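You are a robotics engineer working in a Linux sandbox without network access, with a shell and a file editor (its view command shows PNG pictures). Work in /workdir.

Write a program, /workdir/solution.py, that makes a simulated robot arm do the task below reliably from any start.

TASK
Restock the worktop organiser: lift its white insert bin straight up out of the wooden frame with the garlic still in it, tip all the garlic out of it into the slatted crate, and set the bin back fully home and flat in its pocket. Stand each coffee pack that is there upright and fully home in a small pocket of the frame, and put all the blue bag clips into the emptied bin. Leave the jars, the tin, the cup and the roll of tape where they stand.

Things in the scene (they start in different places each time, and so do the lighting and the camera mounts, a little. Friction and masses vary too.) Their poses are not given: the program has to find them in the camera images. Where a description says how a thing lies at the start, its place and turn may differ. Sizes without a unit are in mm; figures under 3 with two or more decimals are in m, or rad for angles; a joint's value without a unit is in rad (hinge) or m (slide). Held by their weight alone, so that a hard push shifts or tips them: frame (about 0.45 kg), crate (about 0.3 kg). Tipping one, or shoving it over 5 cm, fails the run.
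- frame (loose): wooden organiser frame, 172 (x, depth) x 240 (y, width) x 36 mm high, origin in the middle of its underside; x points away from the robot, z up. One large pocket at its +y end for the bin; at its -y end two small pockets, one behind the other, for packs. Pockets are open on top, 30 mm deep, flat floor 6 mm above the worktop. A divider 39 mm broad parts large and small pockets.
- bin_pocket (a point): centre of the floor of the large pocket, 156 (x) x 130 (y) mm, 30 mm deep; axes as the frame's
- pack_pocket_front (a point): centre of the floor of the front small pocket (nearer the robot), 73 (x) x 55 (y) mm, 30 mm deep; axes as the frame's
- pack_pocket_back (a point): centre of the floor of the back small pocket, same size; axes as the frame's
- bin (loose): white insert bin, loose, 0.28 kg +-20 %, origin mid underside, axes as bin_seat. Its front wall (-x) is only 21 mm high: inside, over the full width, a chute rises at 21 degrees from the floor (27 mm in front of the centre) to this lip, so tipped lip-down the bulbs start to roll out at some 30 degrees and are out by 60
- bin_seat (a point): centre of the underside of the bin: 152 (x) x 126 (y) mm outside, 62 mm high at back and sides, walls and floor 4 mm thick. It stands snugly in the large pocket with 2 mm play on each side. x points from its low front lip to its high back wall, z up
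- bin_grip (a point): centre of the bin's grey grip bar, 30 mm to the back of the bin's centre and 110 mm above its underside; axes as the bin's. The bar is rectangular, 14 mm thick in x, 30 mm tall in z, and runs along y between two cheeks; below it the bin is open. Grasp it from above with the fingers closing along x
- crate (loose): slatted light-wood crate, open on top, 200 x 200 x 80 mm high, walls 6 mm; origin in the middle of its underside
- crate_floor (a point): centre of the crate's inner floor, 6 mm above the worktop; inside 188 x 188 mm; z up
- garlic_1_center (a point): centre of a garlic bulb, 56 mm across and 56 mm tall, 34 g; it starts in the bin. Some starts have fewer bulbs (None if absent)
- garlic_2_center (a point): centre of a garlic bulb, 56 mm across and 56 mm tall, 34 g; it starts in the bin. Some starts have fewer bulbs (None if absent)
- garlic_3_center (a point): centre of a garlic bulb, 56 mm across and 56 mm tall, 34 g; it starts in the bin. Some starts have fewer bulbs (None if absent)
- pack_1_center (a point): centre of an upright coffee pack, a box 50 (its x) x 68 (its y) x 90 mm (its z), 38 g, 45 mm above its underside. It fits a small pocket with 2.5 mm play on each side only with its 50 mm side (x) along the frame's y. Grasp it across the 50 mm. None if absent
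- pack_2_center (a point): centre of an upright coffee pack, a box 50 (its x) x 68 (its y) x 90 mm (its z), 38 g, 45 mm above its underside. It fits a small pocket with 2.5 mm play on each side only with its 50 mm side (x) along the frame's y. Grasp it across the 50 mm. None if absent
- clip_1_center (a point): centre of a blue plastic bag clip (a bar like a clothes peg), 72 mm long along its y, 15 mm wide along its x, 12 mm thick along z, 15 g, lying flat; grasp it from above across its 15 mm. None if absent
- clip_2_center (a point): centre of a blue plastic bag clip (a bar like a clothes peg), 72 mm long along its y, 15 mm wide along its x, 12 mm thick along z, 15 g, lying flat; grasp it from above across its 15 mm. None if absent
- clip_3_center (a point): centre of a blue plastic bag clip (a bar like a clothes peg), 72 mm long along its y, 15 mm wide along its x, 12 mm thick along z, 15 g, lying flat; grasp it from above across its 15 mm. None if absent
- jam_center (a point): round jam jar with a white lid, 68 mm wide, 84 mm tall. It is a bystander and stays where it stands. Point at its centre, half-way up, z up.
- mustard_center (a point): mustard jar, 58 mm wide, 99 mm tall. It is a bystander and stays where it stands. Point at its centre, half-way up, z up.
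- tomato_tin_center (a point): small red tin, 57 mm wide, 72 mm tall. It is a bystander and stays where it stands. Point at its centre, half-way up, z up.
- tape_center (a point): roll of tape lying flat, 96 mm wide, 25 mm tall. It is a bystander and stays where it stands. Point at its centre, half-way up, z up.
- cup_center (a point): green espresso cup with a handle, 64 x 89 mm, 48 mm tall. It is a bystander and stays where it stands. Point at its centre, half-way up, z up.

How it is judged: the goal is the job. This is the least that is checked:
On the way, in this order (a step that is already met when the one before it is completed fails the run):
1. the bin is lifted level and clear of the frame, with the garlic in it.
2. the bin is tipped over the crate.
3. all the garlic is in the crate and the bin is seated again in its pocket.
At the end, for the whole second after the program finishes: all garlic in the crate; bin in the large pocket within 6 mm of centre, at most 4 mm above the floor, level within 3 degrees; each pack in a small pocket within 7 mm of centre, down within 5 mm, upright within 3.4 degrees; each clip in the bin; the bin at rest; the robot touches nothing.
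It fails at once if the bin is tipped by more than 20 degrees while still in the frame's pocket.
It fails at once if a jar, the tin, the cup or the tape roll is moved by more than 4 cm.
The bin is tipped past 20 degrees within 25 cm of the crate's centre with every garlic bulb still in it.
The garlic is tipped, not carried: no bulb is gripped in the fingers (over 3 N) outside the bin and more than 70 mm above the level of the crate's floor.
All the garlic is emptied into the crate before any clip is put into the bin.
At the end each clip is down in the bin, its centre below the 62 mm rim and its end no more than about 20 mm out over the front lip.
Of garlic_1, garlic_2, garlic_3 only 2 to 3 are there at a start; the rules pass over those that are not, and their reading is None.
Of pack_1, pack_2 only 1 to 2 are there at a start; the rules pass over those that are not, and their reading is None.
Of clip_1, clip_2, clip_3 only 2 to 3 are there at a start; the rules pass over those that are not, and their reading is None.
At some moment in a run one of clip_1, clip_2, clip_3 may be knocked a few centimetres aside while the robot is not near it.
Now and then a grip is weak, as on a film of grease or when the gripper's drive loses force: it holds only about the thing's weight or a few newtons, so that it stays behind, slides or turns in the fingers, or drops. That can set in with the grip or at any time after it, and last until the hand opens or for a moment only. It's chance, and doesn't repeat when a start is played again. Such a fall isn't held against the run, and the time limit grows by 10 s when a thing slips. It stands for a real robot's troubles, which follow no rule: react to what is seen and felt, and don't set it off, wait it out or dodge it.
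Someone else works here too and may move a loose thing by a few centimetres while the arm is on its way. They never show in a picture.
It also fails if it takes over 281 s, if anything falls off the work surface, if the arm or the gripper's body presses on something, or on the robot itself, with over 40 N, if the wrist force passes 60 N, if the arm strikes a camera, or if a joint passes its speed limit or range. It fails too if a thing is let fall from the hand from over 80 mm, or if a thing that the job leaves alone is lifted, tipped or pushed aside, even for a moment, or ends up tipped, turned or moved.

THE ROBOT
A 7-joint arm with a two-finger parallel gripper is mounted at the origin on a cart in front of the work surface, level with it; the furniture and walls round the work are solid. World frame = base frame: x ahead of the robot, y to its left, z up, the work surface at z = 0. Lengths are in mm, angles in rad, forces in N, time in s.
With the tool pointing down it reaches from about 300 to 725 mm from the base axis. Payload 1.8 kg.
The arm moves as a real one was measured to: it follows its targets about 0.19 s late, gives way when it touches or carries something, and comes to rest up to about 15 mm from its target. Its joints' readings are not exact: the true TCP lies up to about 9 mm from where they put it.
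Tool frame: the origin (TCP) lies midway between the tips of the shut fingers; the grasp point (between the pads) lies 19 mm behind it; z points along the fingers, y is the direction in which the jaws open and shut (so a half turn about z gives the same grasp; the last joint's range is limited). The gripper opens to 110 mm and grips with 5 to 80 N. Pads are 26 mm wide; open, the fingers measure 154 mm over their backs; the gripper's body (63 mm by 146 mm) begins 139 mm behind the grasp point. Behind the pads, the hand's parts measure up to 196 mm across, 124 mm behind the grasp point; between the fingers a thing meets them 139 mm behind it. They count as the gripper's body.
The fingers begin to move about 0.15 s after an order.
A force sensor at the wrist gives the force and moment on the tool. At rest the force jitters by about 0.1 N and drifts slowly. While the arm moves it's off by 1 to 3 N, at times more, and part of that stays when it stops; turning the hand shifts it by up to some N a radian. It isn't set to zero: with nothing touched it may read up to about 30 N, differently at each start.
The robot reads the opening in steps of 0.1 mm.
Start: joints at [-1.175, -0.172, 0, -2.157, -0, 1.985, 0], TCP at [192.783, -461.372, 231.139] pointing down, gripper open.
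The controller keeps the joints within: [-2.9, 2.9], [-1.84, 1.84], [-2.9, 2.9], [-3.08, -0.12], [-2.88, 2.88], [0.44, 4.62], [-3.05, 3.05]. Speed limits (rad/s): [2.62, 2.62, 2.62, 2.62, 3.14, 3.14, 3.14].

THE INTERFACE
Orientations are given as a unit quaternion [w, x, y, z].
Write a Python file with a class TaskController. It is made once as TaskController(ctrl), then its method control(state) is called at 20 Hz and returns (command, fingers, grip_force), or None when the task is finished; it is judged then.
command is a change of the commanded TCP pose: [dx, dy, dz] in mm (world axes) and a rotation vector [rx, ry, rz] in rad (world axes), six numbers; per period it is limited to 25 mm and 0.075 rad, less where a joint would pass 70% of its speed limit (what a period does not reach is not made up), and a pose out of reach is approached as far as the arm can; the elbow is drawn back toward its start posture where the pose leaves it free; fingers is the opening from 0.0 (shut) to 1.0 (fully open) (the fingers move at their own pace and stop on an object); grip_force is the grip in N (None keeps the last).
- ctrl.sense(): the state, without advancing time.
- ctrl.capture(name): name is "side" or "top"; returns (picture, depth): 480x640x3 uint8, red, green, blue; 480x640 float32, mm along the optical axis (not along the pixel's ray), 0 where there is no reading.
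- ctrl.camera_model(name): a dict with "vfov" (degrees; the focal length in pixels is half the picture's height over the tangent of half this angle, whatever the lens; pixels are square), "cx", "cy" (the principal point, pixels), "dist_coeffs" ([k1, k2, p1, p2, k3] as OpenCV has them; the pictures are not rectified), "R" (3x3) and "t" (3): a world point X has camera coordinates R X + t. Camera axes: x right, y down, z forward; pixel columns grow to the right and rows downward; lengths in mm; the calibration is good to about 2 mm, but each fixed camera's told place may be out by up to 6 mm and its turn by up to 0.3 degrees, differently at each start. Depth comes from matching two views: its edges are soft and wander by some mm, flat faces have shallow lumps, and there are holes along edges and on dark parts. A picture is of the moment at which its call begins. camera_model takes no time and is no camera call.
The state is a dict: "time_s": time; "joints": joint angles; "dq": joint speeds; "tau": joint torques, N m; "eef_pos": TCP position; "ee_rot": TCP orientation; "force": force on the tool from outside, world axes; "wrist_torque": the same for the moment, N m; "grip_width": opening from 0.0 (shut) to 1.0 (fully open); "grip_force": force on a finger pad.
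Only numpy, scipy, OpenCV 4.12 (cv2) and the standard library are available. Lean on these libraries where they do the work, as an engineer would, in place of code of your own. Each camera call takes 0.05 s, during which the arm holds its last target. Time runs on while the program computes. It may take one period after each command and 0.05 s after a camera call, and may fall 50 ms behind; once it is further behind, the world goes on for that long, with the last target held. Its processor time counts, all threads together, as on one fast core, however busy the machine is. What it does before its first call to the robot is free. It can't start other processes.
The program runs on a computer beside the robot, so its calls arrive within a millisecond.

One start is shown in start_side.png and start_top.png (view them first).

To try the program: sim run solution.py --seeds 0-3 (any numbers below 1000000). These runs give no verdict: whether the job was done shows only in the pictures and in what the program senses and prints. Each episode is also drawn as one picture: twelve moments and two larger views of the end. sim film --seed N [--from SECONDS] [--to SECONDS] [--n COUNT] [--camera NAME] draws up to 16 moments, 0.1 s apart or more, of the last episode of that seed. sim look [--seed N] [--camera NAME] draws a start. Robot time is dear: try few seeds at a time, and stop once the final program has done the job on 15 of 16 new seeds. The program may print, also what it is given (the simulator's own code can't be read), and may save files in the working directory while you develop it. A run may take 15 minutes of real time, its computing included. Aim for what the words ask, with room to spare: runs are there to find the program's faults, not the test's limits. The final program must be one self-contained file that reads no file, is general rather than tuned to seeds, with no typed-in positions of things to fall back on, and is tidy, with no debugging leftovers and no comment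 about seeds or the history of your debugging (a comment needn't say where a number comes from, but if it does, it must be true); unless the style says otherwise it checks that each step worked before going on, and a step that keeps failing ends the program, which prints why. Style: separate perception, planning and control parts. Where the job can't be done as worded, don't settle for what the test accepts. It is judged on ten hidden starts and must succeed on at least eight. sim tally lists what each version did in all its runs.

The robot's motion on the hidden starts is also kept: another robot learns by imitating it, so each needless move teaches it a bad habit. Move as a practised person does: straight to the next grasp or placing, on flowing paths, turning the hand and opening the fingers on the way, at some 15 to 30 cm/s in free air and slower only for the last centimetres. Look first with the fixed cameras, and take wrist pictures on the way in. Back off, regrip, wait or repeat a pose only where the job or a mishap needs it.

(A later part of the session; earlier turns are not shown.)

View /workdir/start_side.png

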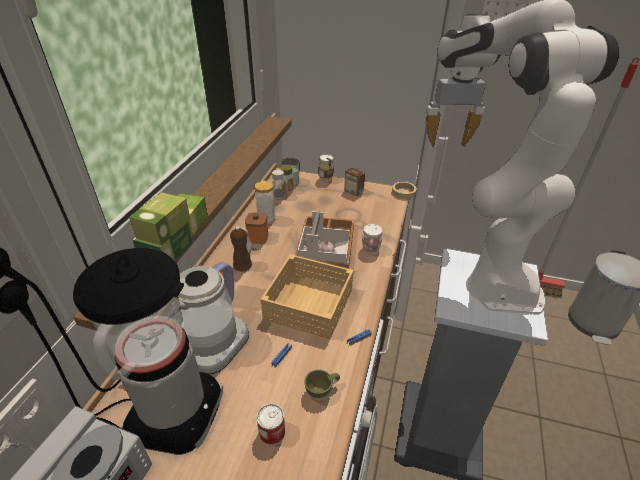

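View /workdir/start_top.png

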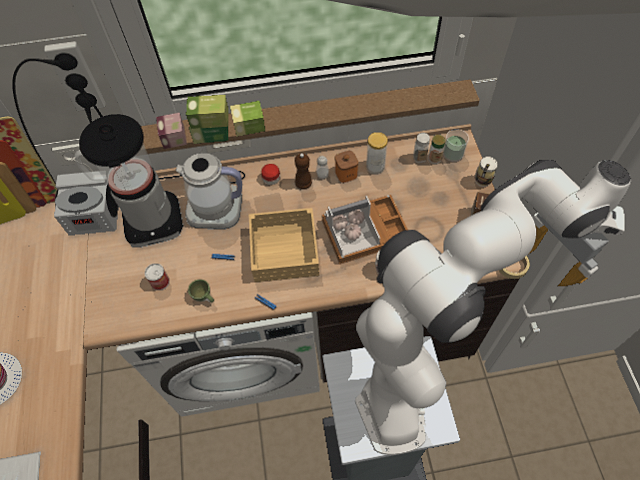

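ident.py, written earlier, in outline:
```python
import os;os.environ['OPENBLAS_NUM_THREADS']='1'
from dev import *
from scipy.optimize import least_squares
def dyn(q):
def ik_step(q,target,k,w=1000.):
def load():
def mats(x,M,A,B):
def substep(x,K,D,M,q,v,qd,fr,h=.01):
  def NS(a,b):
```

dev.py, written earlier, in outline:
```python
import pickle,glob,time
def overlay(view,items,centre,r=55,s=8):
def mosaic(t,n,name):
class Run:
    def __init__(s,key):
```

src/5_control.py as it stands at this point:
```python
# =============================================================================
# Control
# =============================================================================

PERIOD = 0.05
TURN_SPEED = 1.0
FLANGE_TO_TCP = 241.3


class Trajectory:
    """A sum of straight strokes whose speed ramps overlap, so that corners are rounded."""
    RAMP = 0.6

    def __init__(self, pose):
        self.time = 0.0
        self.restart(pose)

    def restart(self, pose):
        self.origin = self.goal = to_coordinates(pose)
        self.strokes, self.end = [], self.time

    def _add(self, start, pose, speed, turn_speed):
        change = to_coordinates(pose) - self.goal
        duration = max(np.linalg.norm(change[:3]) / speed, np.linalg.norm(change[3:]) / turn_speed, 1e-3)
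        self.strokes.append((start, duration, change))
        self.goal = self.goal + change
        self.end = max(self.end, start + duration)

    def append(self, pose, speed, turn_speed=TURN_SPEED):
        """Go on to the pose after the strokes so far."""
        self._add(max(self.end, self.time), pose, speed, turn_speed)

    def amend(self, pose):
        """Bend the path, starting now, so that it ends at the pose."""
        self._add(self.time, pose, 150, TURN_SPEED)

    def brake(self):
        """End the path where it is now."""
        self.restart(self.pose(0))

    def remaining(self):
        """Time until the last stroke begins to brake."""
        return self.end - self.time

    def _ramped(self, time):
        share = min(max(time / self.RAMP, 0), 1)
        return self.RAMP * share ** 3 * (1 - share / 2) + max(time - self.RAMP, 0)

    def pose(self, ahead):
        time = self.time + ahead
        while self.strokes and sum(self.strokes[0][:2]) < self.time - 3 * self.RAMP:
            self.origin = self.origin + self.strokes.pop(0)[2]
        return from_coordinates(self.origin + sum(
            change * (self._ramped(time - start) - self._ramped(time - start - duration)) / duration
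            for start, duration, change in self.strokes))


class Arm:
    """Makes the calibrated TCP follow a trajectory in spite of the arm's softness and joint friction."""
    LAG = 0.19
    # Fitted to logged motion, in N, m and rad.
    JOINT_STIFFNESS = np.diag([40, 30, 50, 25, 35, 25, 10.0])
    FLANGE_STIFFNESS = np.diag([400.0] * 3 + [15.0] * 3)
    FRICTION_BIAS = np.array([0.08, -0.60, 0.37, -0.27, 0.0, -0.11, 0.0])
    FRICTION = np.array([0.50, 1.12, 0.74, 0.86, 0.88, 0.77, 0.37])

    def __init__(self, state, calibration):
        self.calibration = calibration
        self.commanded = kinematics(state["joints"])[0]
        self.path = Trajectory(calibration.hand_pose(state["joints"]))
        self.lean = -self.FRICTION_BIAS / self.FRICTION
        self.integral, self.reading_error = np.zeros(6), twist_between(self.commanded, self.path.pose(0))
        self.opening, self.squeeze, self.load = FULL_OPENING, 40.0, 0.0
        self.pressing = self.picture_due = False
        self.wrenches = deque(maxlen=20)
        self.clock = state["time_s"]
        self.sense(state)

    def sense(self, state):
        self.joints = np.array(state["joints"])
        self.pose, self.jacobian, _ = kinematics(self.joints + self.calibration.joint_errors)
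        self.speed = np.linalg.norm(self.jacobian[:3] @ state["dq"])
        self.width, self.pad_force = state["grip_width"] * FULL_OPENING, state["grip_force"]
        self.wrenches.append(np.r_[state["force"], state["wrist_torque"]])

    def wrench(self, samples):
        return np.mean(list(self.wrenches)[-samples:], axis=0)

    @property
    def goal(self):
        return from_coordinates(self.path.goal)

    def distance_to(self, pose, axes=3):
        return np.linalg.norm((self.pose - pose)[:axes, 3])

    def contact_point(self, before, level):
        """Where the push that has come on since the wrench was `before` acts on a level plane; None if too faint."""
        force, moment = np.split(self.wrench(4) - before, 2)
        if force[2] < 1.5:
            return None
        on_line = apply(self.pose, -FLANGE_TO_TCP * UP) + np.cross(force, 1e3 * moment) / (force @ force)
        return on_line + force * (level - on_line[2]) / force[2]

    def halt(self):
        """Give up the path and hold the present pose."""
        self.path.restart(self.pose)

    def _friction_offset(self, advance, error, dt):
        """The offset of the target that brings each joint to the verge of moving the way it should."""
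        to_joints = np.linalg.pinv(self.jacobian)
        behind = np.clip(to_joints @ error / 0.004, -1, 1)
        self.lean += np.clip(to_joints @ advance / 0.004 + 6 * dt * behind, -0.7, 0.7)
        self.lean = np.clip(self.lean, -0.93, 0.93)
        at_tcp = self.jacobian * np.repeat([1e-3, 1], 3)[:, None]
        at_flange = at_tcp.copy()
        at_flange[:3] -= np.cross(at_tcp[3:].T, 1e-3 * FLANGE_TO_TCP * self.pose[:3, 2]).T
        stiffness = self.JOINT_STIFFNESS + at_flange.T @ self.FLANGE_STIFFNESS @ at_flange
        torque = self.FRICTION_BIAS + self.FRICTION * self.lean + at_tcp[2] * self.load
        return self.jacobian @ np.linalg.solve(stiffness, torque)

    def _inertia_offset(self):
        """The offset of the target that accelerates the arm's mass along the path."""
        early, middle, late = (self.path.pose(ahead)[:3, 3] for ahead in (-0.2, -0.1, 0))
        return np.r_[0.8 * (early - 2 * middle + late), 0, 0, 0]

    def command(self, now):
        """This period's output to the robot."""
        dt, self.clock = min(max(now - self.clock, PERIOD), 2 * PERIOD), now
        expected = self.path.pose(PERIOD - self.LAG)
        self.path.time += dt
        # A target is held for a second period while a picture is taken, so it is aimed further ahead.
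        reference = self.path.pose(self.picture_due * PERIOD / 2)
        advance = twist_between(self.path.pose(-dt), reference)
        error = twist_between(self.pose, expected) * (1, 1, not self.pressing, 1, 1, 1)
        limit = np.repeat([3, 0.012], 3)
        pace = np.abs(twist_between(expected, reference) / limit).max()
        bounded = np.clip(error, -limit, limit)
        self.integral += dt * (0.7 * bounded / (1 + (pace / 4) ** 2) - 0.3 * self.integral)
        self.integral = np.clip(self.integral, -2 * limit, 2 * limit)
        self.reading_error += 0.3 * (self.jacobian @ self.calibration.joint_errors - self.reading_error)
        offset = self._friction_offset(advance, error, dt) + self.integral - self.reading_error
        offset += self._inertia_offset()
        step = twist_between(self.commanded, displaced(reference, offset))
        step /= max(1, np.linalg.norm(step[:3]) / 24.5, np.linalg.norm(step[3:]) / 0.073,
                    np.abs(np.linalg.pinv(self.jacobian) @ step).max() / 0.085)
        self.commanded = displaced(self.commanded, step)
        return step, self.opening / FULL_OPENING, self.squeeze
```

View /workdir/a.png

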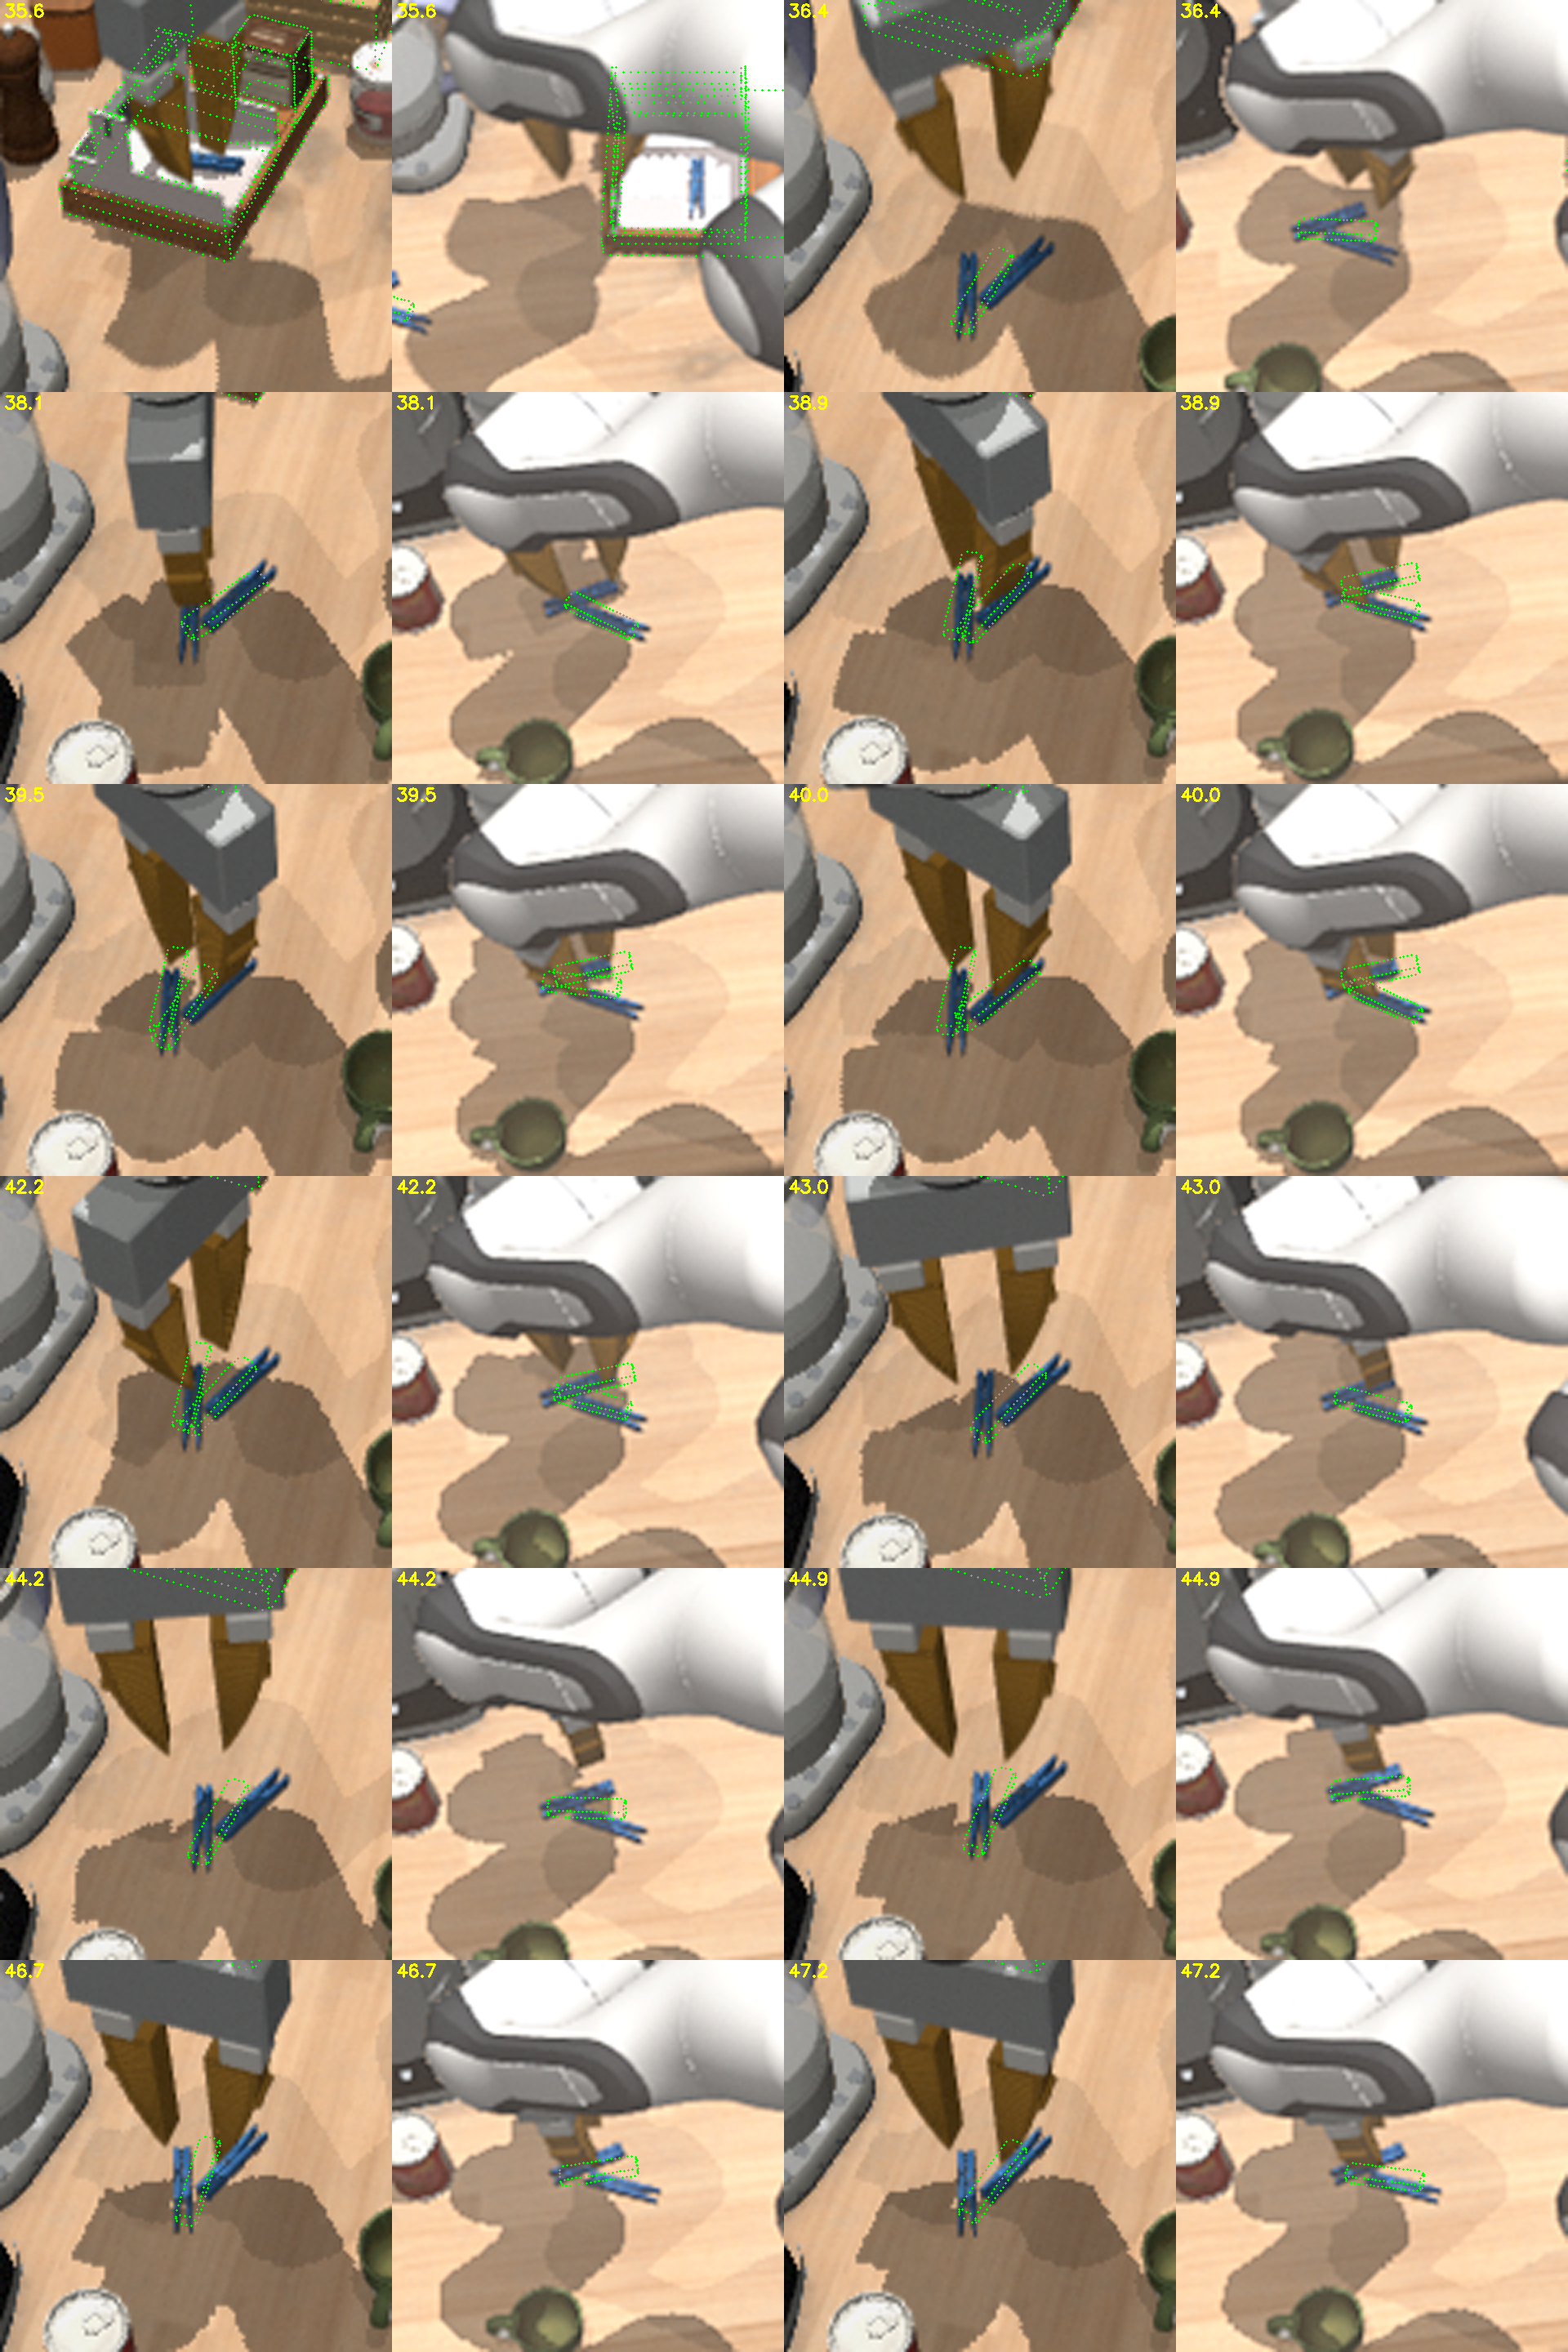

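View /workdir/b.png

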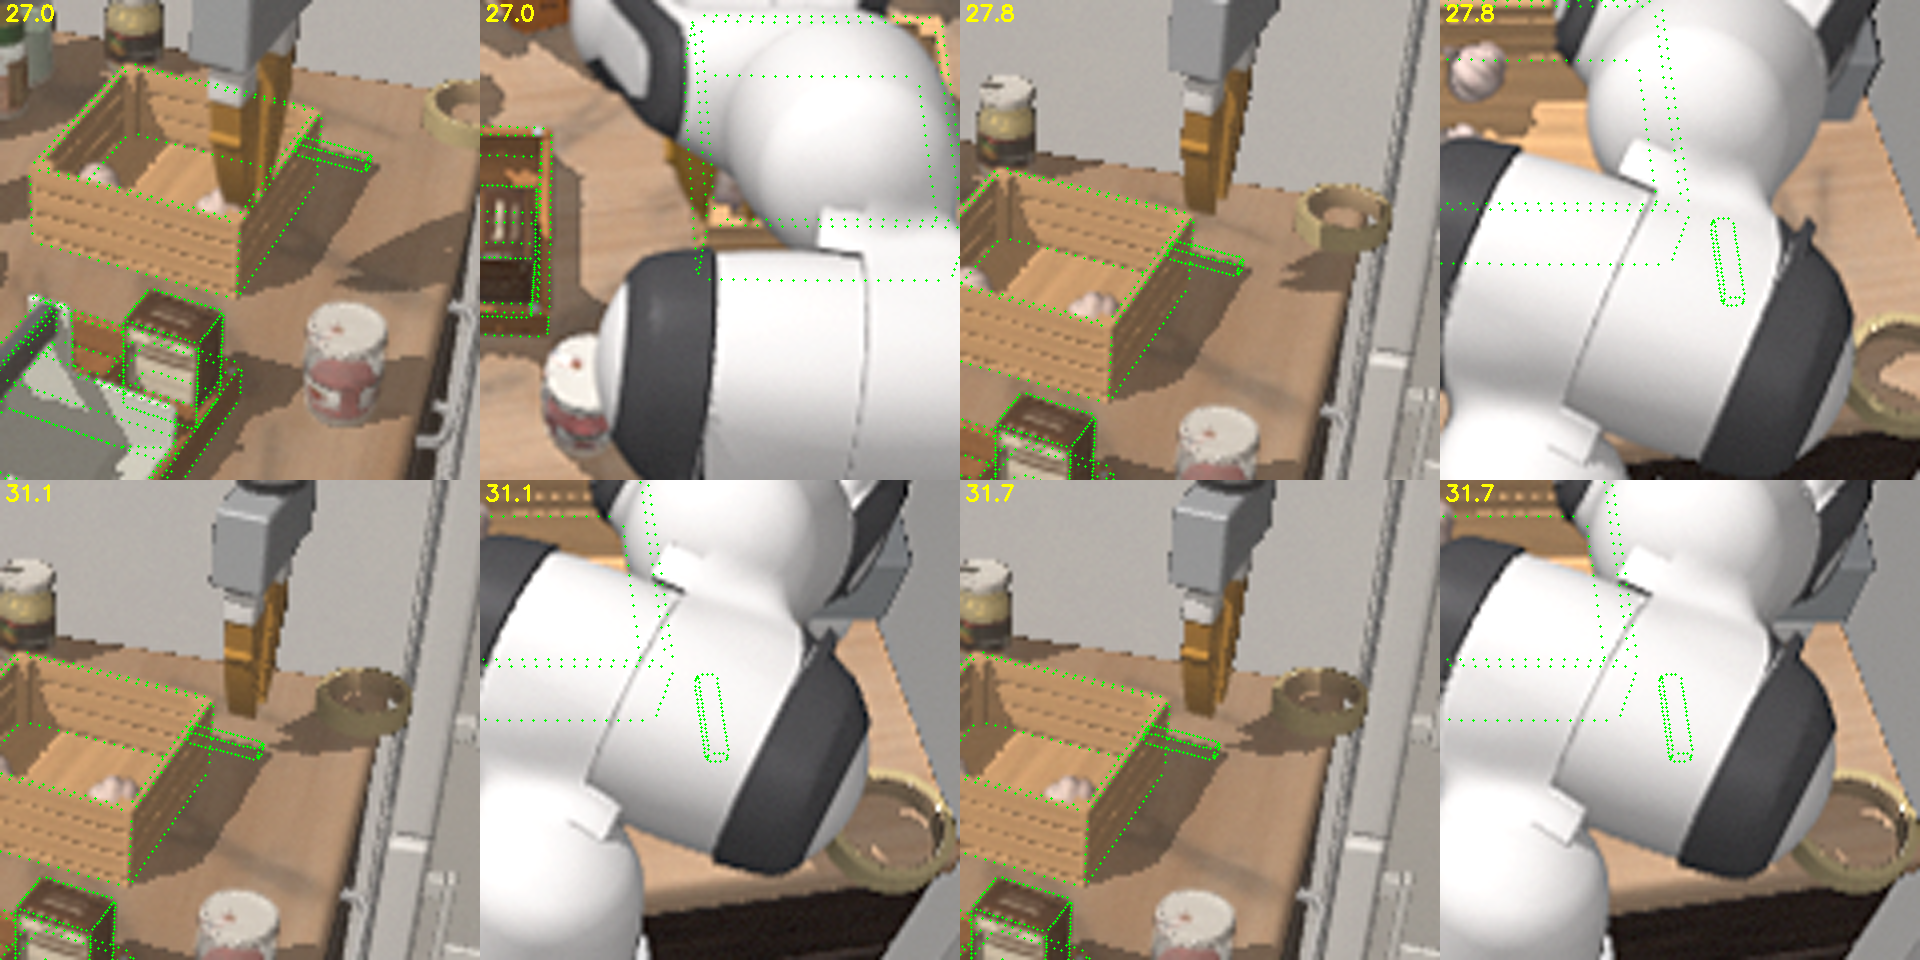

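```bash
cd /workdir; cat src/5_control.py | sed -n '/^class Arm/,$p'; cat > tune2.py <<'E'
from ident import *
import dev,sys
from multiprocessing import Pool
src=open('src/5_control.py').read()
for a,b in [("error / 0.004","error / G[0]"),("advance / 0.004 + 6 *","advance / G[1] + G[2] *"),("-0.93, 0.93","-G[3], G[3]"),("0.7 * bounded","G[4] * bounded"),("pace / 4","pace / G[5]"),("0.8 * (early","G[6] * (early"),("self.LAG","G[7]"),("0.3 * self.integral","G[8] * self.integral")]:
    assert a in src,a;src=src.replace(a,b)
exec(src)
X=np.load('dyn.npy')
def episode(g,seed,taper=1):
    global G;G=g;rng=np.random.default_rng(seed);x=X.copy();x[10:17]*=rng.uniform(.93,1.07,7);x[17:24]+=rng.normal(0,.03,7);x[5]*=rng.uniform(1,1.15)
    q=np.array([-.5,-.172,0,-2.157,0,1.985,0]);v=q*0;qc=q.copy();t=0
    st=lambda:dict(time_s=t,joints=q,dq=v,grip_width=1,grip_force=0,force=np.zeros(3),wrist_torque=np.zeros(3))
    a=Arm(st(),Calibration([]));E=[];S=[];B=make_pose(70*UP)
    def run():
        for i in range(3):
            P=make_pose((rng.uniform(450,650),rng.uniform(50,250)*(-1)**i,130),rng.uniform(-1,1),0,np.pi)
            c0,c1=a.path.goal,to_coordinates(P);m=(c0+c1)/2;m[2]=200;a.path.append(from_coordinates(m),240)
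            if taper: a.path.append(from_coordinates(c1+(m-c1)*min(1,35/np.linalg.norm((m-c1)[:3]))),240)
            a.path.append(P,100 if taper else 240);a.path.append(raised(P,-14),80);a.path.append(raised(P,-65),45)
            while a.path.remaining()>-.6:
                yield
                if a.path.remaining()<1 and 95<a.pose[2,3]<102: E.append(twist_between(a.pose@B,a.goal@B)*[1,1,0,30,30,70])
    for _ in run():
        S.append(a.command(t)[0]);prev=qc;qc=ik_step(qc,a.commanded,.035);K,D,M=mats(x,*dyn(q))
        for n in range(5): q,v=substep(x,K,D,M,q,v,prev,0)
        t+=.05;a.sense(st())
    return np.sqrt((np.array(E)**2).sum(1).mean())+.15*np.sqrt((np.diff(np.array(S)[:,:3],2,axis=0)**2).mean())
def cost(l): return np.mean([episode(np.exp(l),s) for s in range(5)])
if __name__=='__main__':
    g0=[.004,.004,6,.93,.7,4,.8,.19,.3];m=np.log(g0);sd=np.array([.5,.5,.5,.08,.6,.6,.4,.12,.6]);rng=np.random.default_rng(0)
    print([np.mean([episode(g0,s,tp) for s in range(10,20)]) for tp in(0,1)])
    with Pool(4) as p:
        for g in range(8):
            P=m+sd*rng.normal(size=(24,9));c=np.array(p.map(cost,P));el=P[np.argsort(c)[:6]];m=el.mean(0);sd=.6*sd+.4*el.std(0);print(c.min(),np.median(c),np.exp(m).round(4).tolist())
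    print([np.mean([episode(np.exp(m),s,tp) for s in range(10,20)]) for tp in(0,1)])
E
time python3 tune2.py
```

```text
class Arm:
    """Makes the calibrated TCP follow a trajectory in spite of the arm's softness and joint friction."""
    LAG = 0.19
    # Fitted to logged motion, in N, m and rad.
    JOINT_STIFFNESS = np.diag([40, 30, 50, 25, 35, 25, 10.0])
    FLANGE_STIFFNESS = np.diag([400.0] * 3 + [15.0] * 3)
    FRICTION_BIAS = np.array([0.08, -0.60, 0.37, -0.27, 0.0, -0.11, 0.0])
    FRICTION = np.array([0.50, 1.12, 0.74, 0.86, 0.88, 0.77, 0.37])

    def __init__(self, state, calibration):
        self.calibration = calibration
        self.commanded = kinematics(state["joints"])[0]
        self.path = Trajectory(calibration.hand_pose(state["joints"]))
        self.lean = -self.FRICTION_BIAS / self.FRICTION
        self.integral, self.reading_error = np.zeros(6), twist_between(self.commanded, self.path.pose(0))
        self.opening, self.squeeze, self.load = FULL_OPENING, 40.0, 0.0
        self.pressing = self.picture_due = False
        self.wrenches = deque(maxlen=20)
        self.clock = state["time_s"]
        self.sense(state)

    def sense(self, state):
        self.joints = np.array(state["joints"])
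        self.pose, self.jacobian, _ = kinematics(self.joints + self.calibration.joint_errors)
        self.speed = np.linalg.norm(self.jacobian[:3] @ state["dq"])
        self.width, self.pad_force = state["grip_width"] * FULL_OPENING, state["grip_force"]
        self.wrenches.append(np.r_[state["force"], state["wrist_torque"]])

    def wrench(self, samples):
        return np.mean(list(self.wrenches)[-samples:], axis=0)

    @property
    def goal(self):
        return from_coordinates(self.path.goal)

    def distance_to(self, pose, axes=3):
        return np.linalg.norm((self.pose - pose)[:axes, 3])

    def contact_point(self, before, level):
        """Where the push that has come on since the wrench was `before` acts on a level plane; None if too faint."""
        force, moment = np.split(self.wrench(4) - before, 2)
        if force[2] < 1.5:
            return None
        on_line = apply(self.pose, -FLANGE_TO_TCP * UP) + np.cross(force, 1e3 * moment) / (force @ force)
        return on_line + force * (level - on_line[2]) / force[2]

    def halt(self):
        """Give up the path and hold the present pose."""
        self.path.restart(self.pose)

    def _friction_offset(self, advance, error, dt):
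        """The offset of the target that brings each joint to the verge of moving the way it should."""
        to_joints = np.linalg.pinv(self.jacobian)
        behind = np.clip(to_joints @ error / 0.004, -1, 1)
        self.lean += np.clip(to_joints @ advance / 0.004 + 6 * dt * behind, -0.7, 0.7)
        self.lean = np.clip(self.lean, -0.93, 0.93)
        at_tcp = self.jacobian * np.repeat([1e-3, 1], 3)[:, None]
        at_flange = at_tcp.copy()
        at_flange[:3] -= np.cross(at_tcp[3:].T, 1e-3 * FLANGE_TO_TCP * self.pose[:3, 2]).T
        stiffness = self.JOINT_STIFFNESS + at_flange.T @ self.FLANGE_STIFFNESS @ at_flange
        torque = self.FRICTION_BIAS + self.FRICTION * self.lean + at_tcp[2] * self.load
        return self.jacobian @ np.linalg.solve(stiffness, torque)

    def _inertia_offset(self):
        """The offset of the target that accelerates the arm's mass along the path."""
        early, middle, late = (self.path.pose(ahead)[:3, 3] for ahead in (-0.2, -0.1, 0))
        return np.r_[0.8 * (early - 2 * middle + late), 0, 0, 0]

    def command(self, now):
        """This period's output to the robot."""
        dt, self.clock = min(max(now - self.clock, PERIOD), 2 * PERIOD), now
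        expected = self.path.pose(PERIOD - self.LAG)
        self.path.time += dt
        # A target is held for a second period while a picture is taken, so it is aimed further ahead.
        reference = self.path.pose(self.picture_due * PERIOD / 2)
        advance = twist_between(self.path.pose(-dt), reference)
        error = twist_between(self.pose, expected) * (1, 1, not self.pressing, 1, 1, 1)
        limit = np.repeat([3, 0.012], 3)
        pace = np.abs(twist_between(expected, reference) / limit).max()
        bounded = np.clip(error, -limit, limit)
        self.integral += dt * (0.7 * bounded / (1 + (pace / 4) ** 2) - 0.3 * self.integral)
        self.integral = np.clip(self.integral, -2 * limit, 2 * limit)
        self.reading_error += 0.3 * (self.jacobian @ self.calibration.joint_errors - self.reading_error)
        offset = self._friction_offset(advance, error, dt) + self.integral - self.reading_error
        offset += self._inertia_offset()
        step = twist_between(self.commanded, displaced(reference, offset))
        step /= max(1, np.linalg.norm(step[:3]) / 24.5, np.linalg.norm(step[3:]) / 0.073,
                    np.abs(np.linalg.pinv(self.jacobian) @ step).max() / 0.085)
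        self.commanded = displaced(self.commanded, step)
        return step, self.opening / FULL_OPENING, self.squeeze


[np.float64(1.5249796757785972), np.float64(1.0251735165418299)]
1.046620679862867 1.6312686113871875 [0.0027, 0.0035, 5.921, 0.8762, 0.5429, 3.8026, 0.677, 0.2055, 0.3428]
0.9755946486847755 1.4024274249316608 [0.0033, 0.0036, 4.9792, 0.8716, 0.5565, 3.8462, 0.4424, 0.2156, 0.3452]
1.0278176298697494 1.1583388050143495 [0.0024, 0.0033, 6.3328, 0.8327, 0.5806, 3.4761, 0.3846, 0.2091, 0.3047]
0.926440839211186 1.104390588919454 [0.0025, 0.0034, 5.8642, 0.8246, 0.7163, 2.9807, 0.3629, 0.191, 0.3476]
0.9278103992766187 1.1310672156545916 [0.0021, 0.0036, 6.2186, 0.784, 0.6842, 3.0502, 0.287, 0.2001, 0.3708]
0.9523150732433919 1.1231184603696698 [0.0015, 0.0045, 6.4329, 0.7757, 0.6209, 3.8638, 0.2861, 0.1937, 0.3199]
0.9522869886806916 1.1439275424619733 [0.0016, 0.0047, 5.3379, 0.7797, 0.6355, 4.1346, 0.3058, 0.1987, 0.323]
0.9289098972143792 1.0650905489051374 [0.0014, 0.0054, 4.0567, 0.7799, 0.6828, 4.0683, 0.2873, 0.1887, 0.2977]
[np.float64(1.6128044830168946), np.float64(1.12835031016291)]

real	2m34.265s
user	9m1.895s
sys	0m0.195s
```

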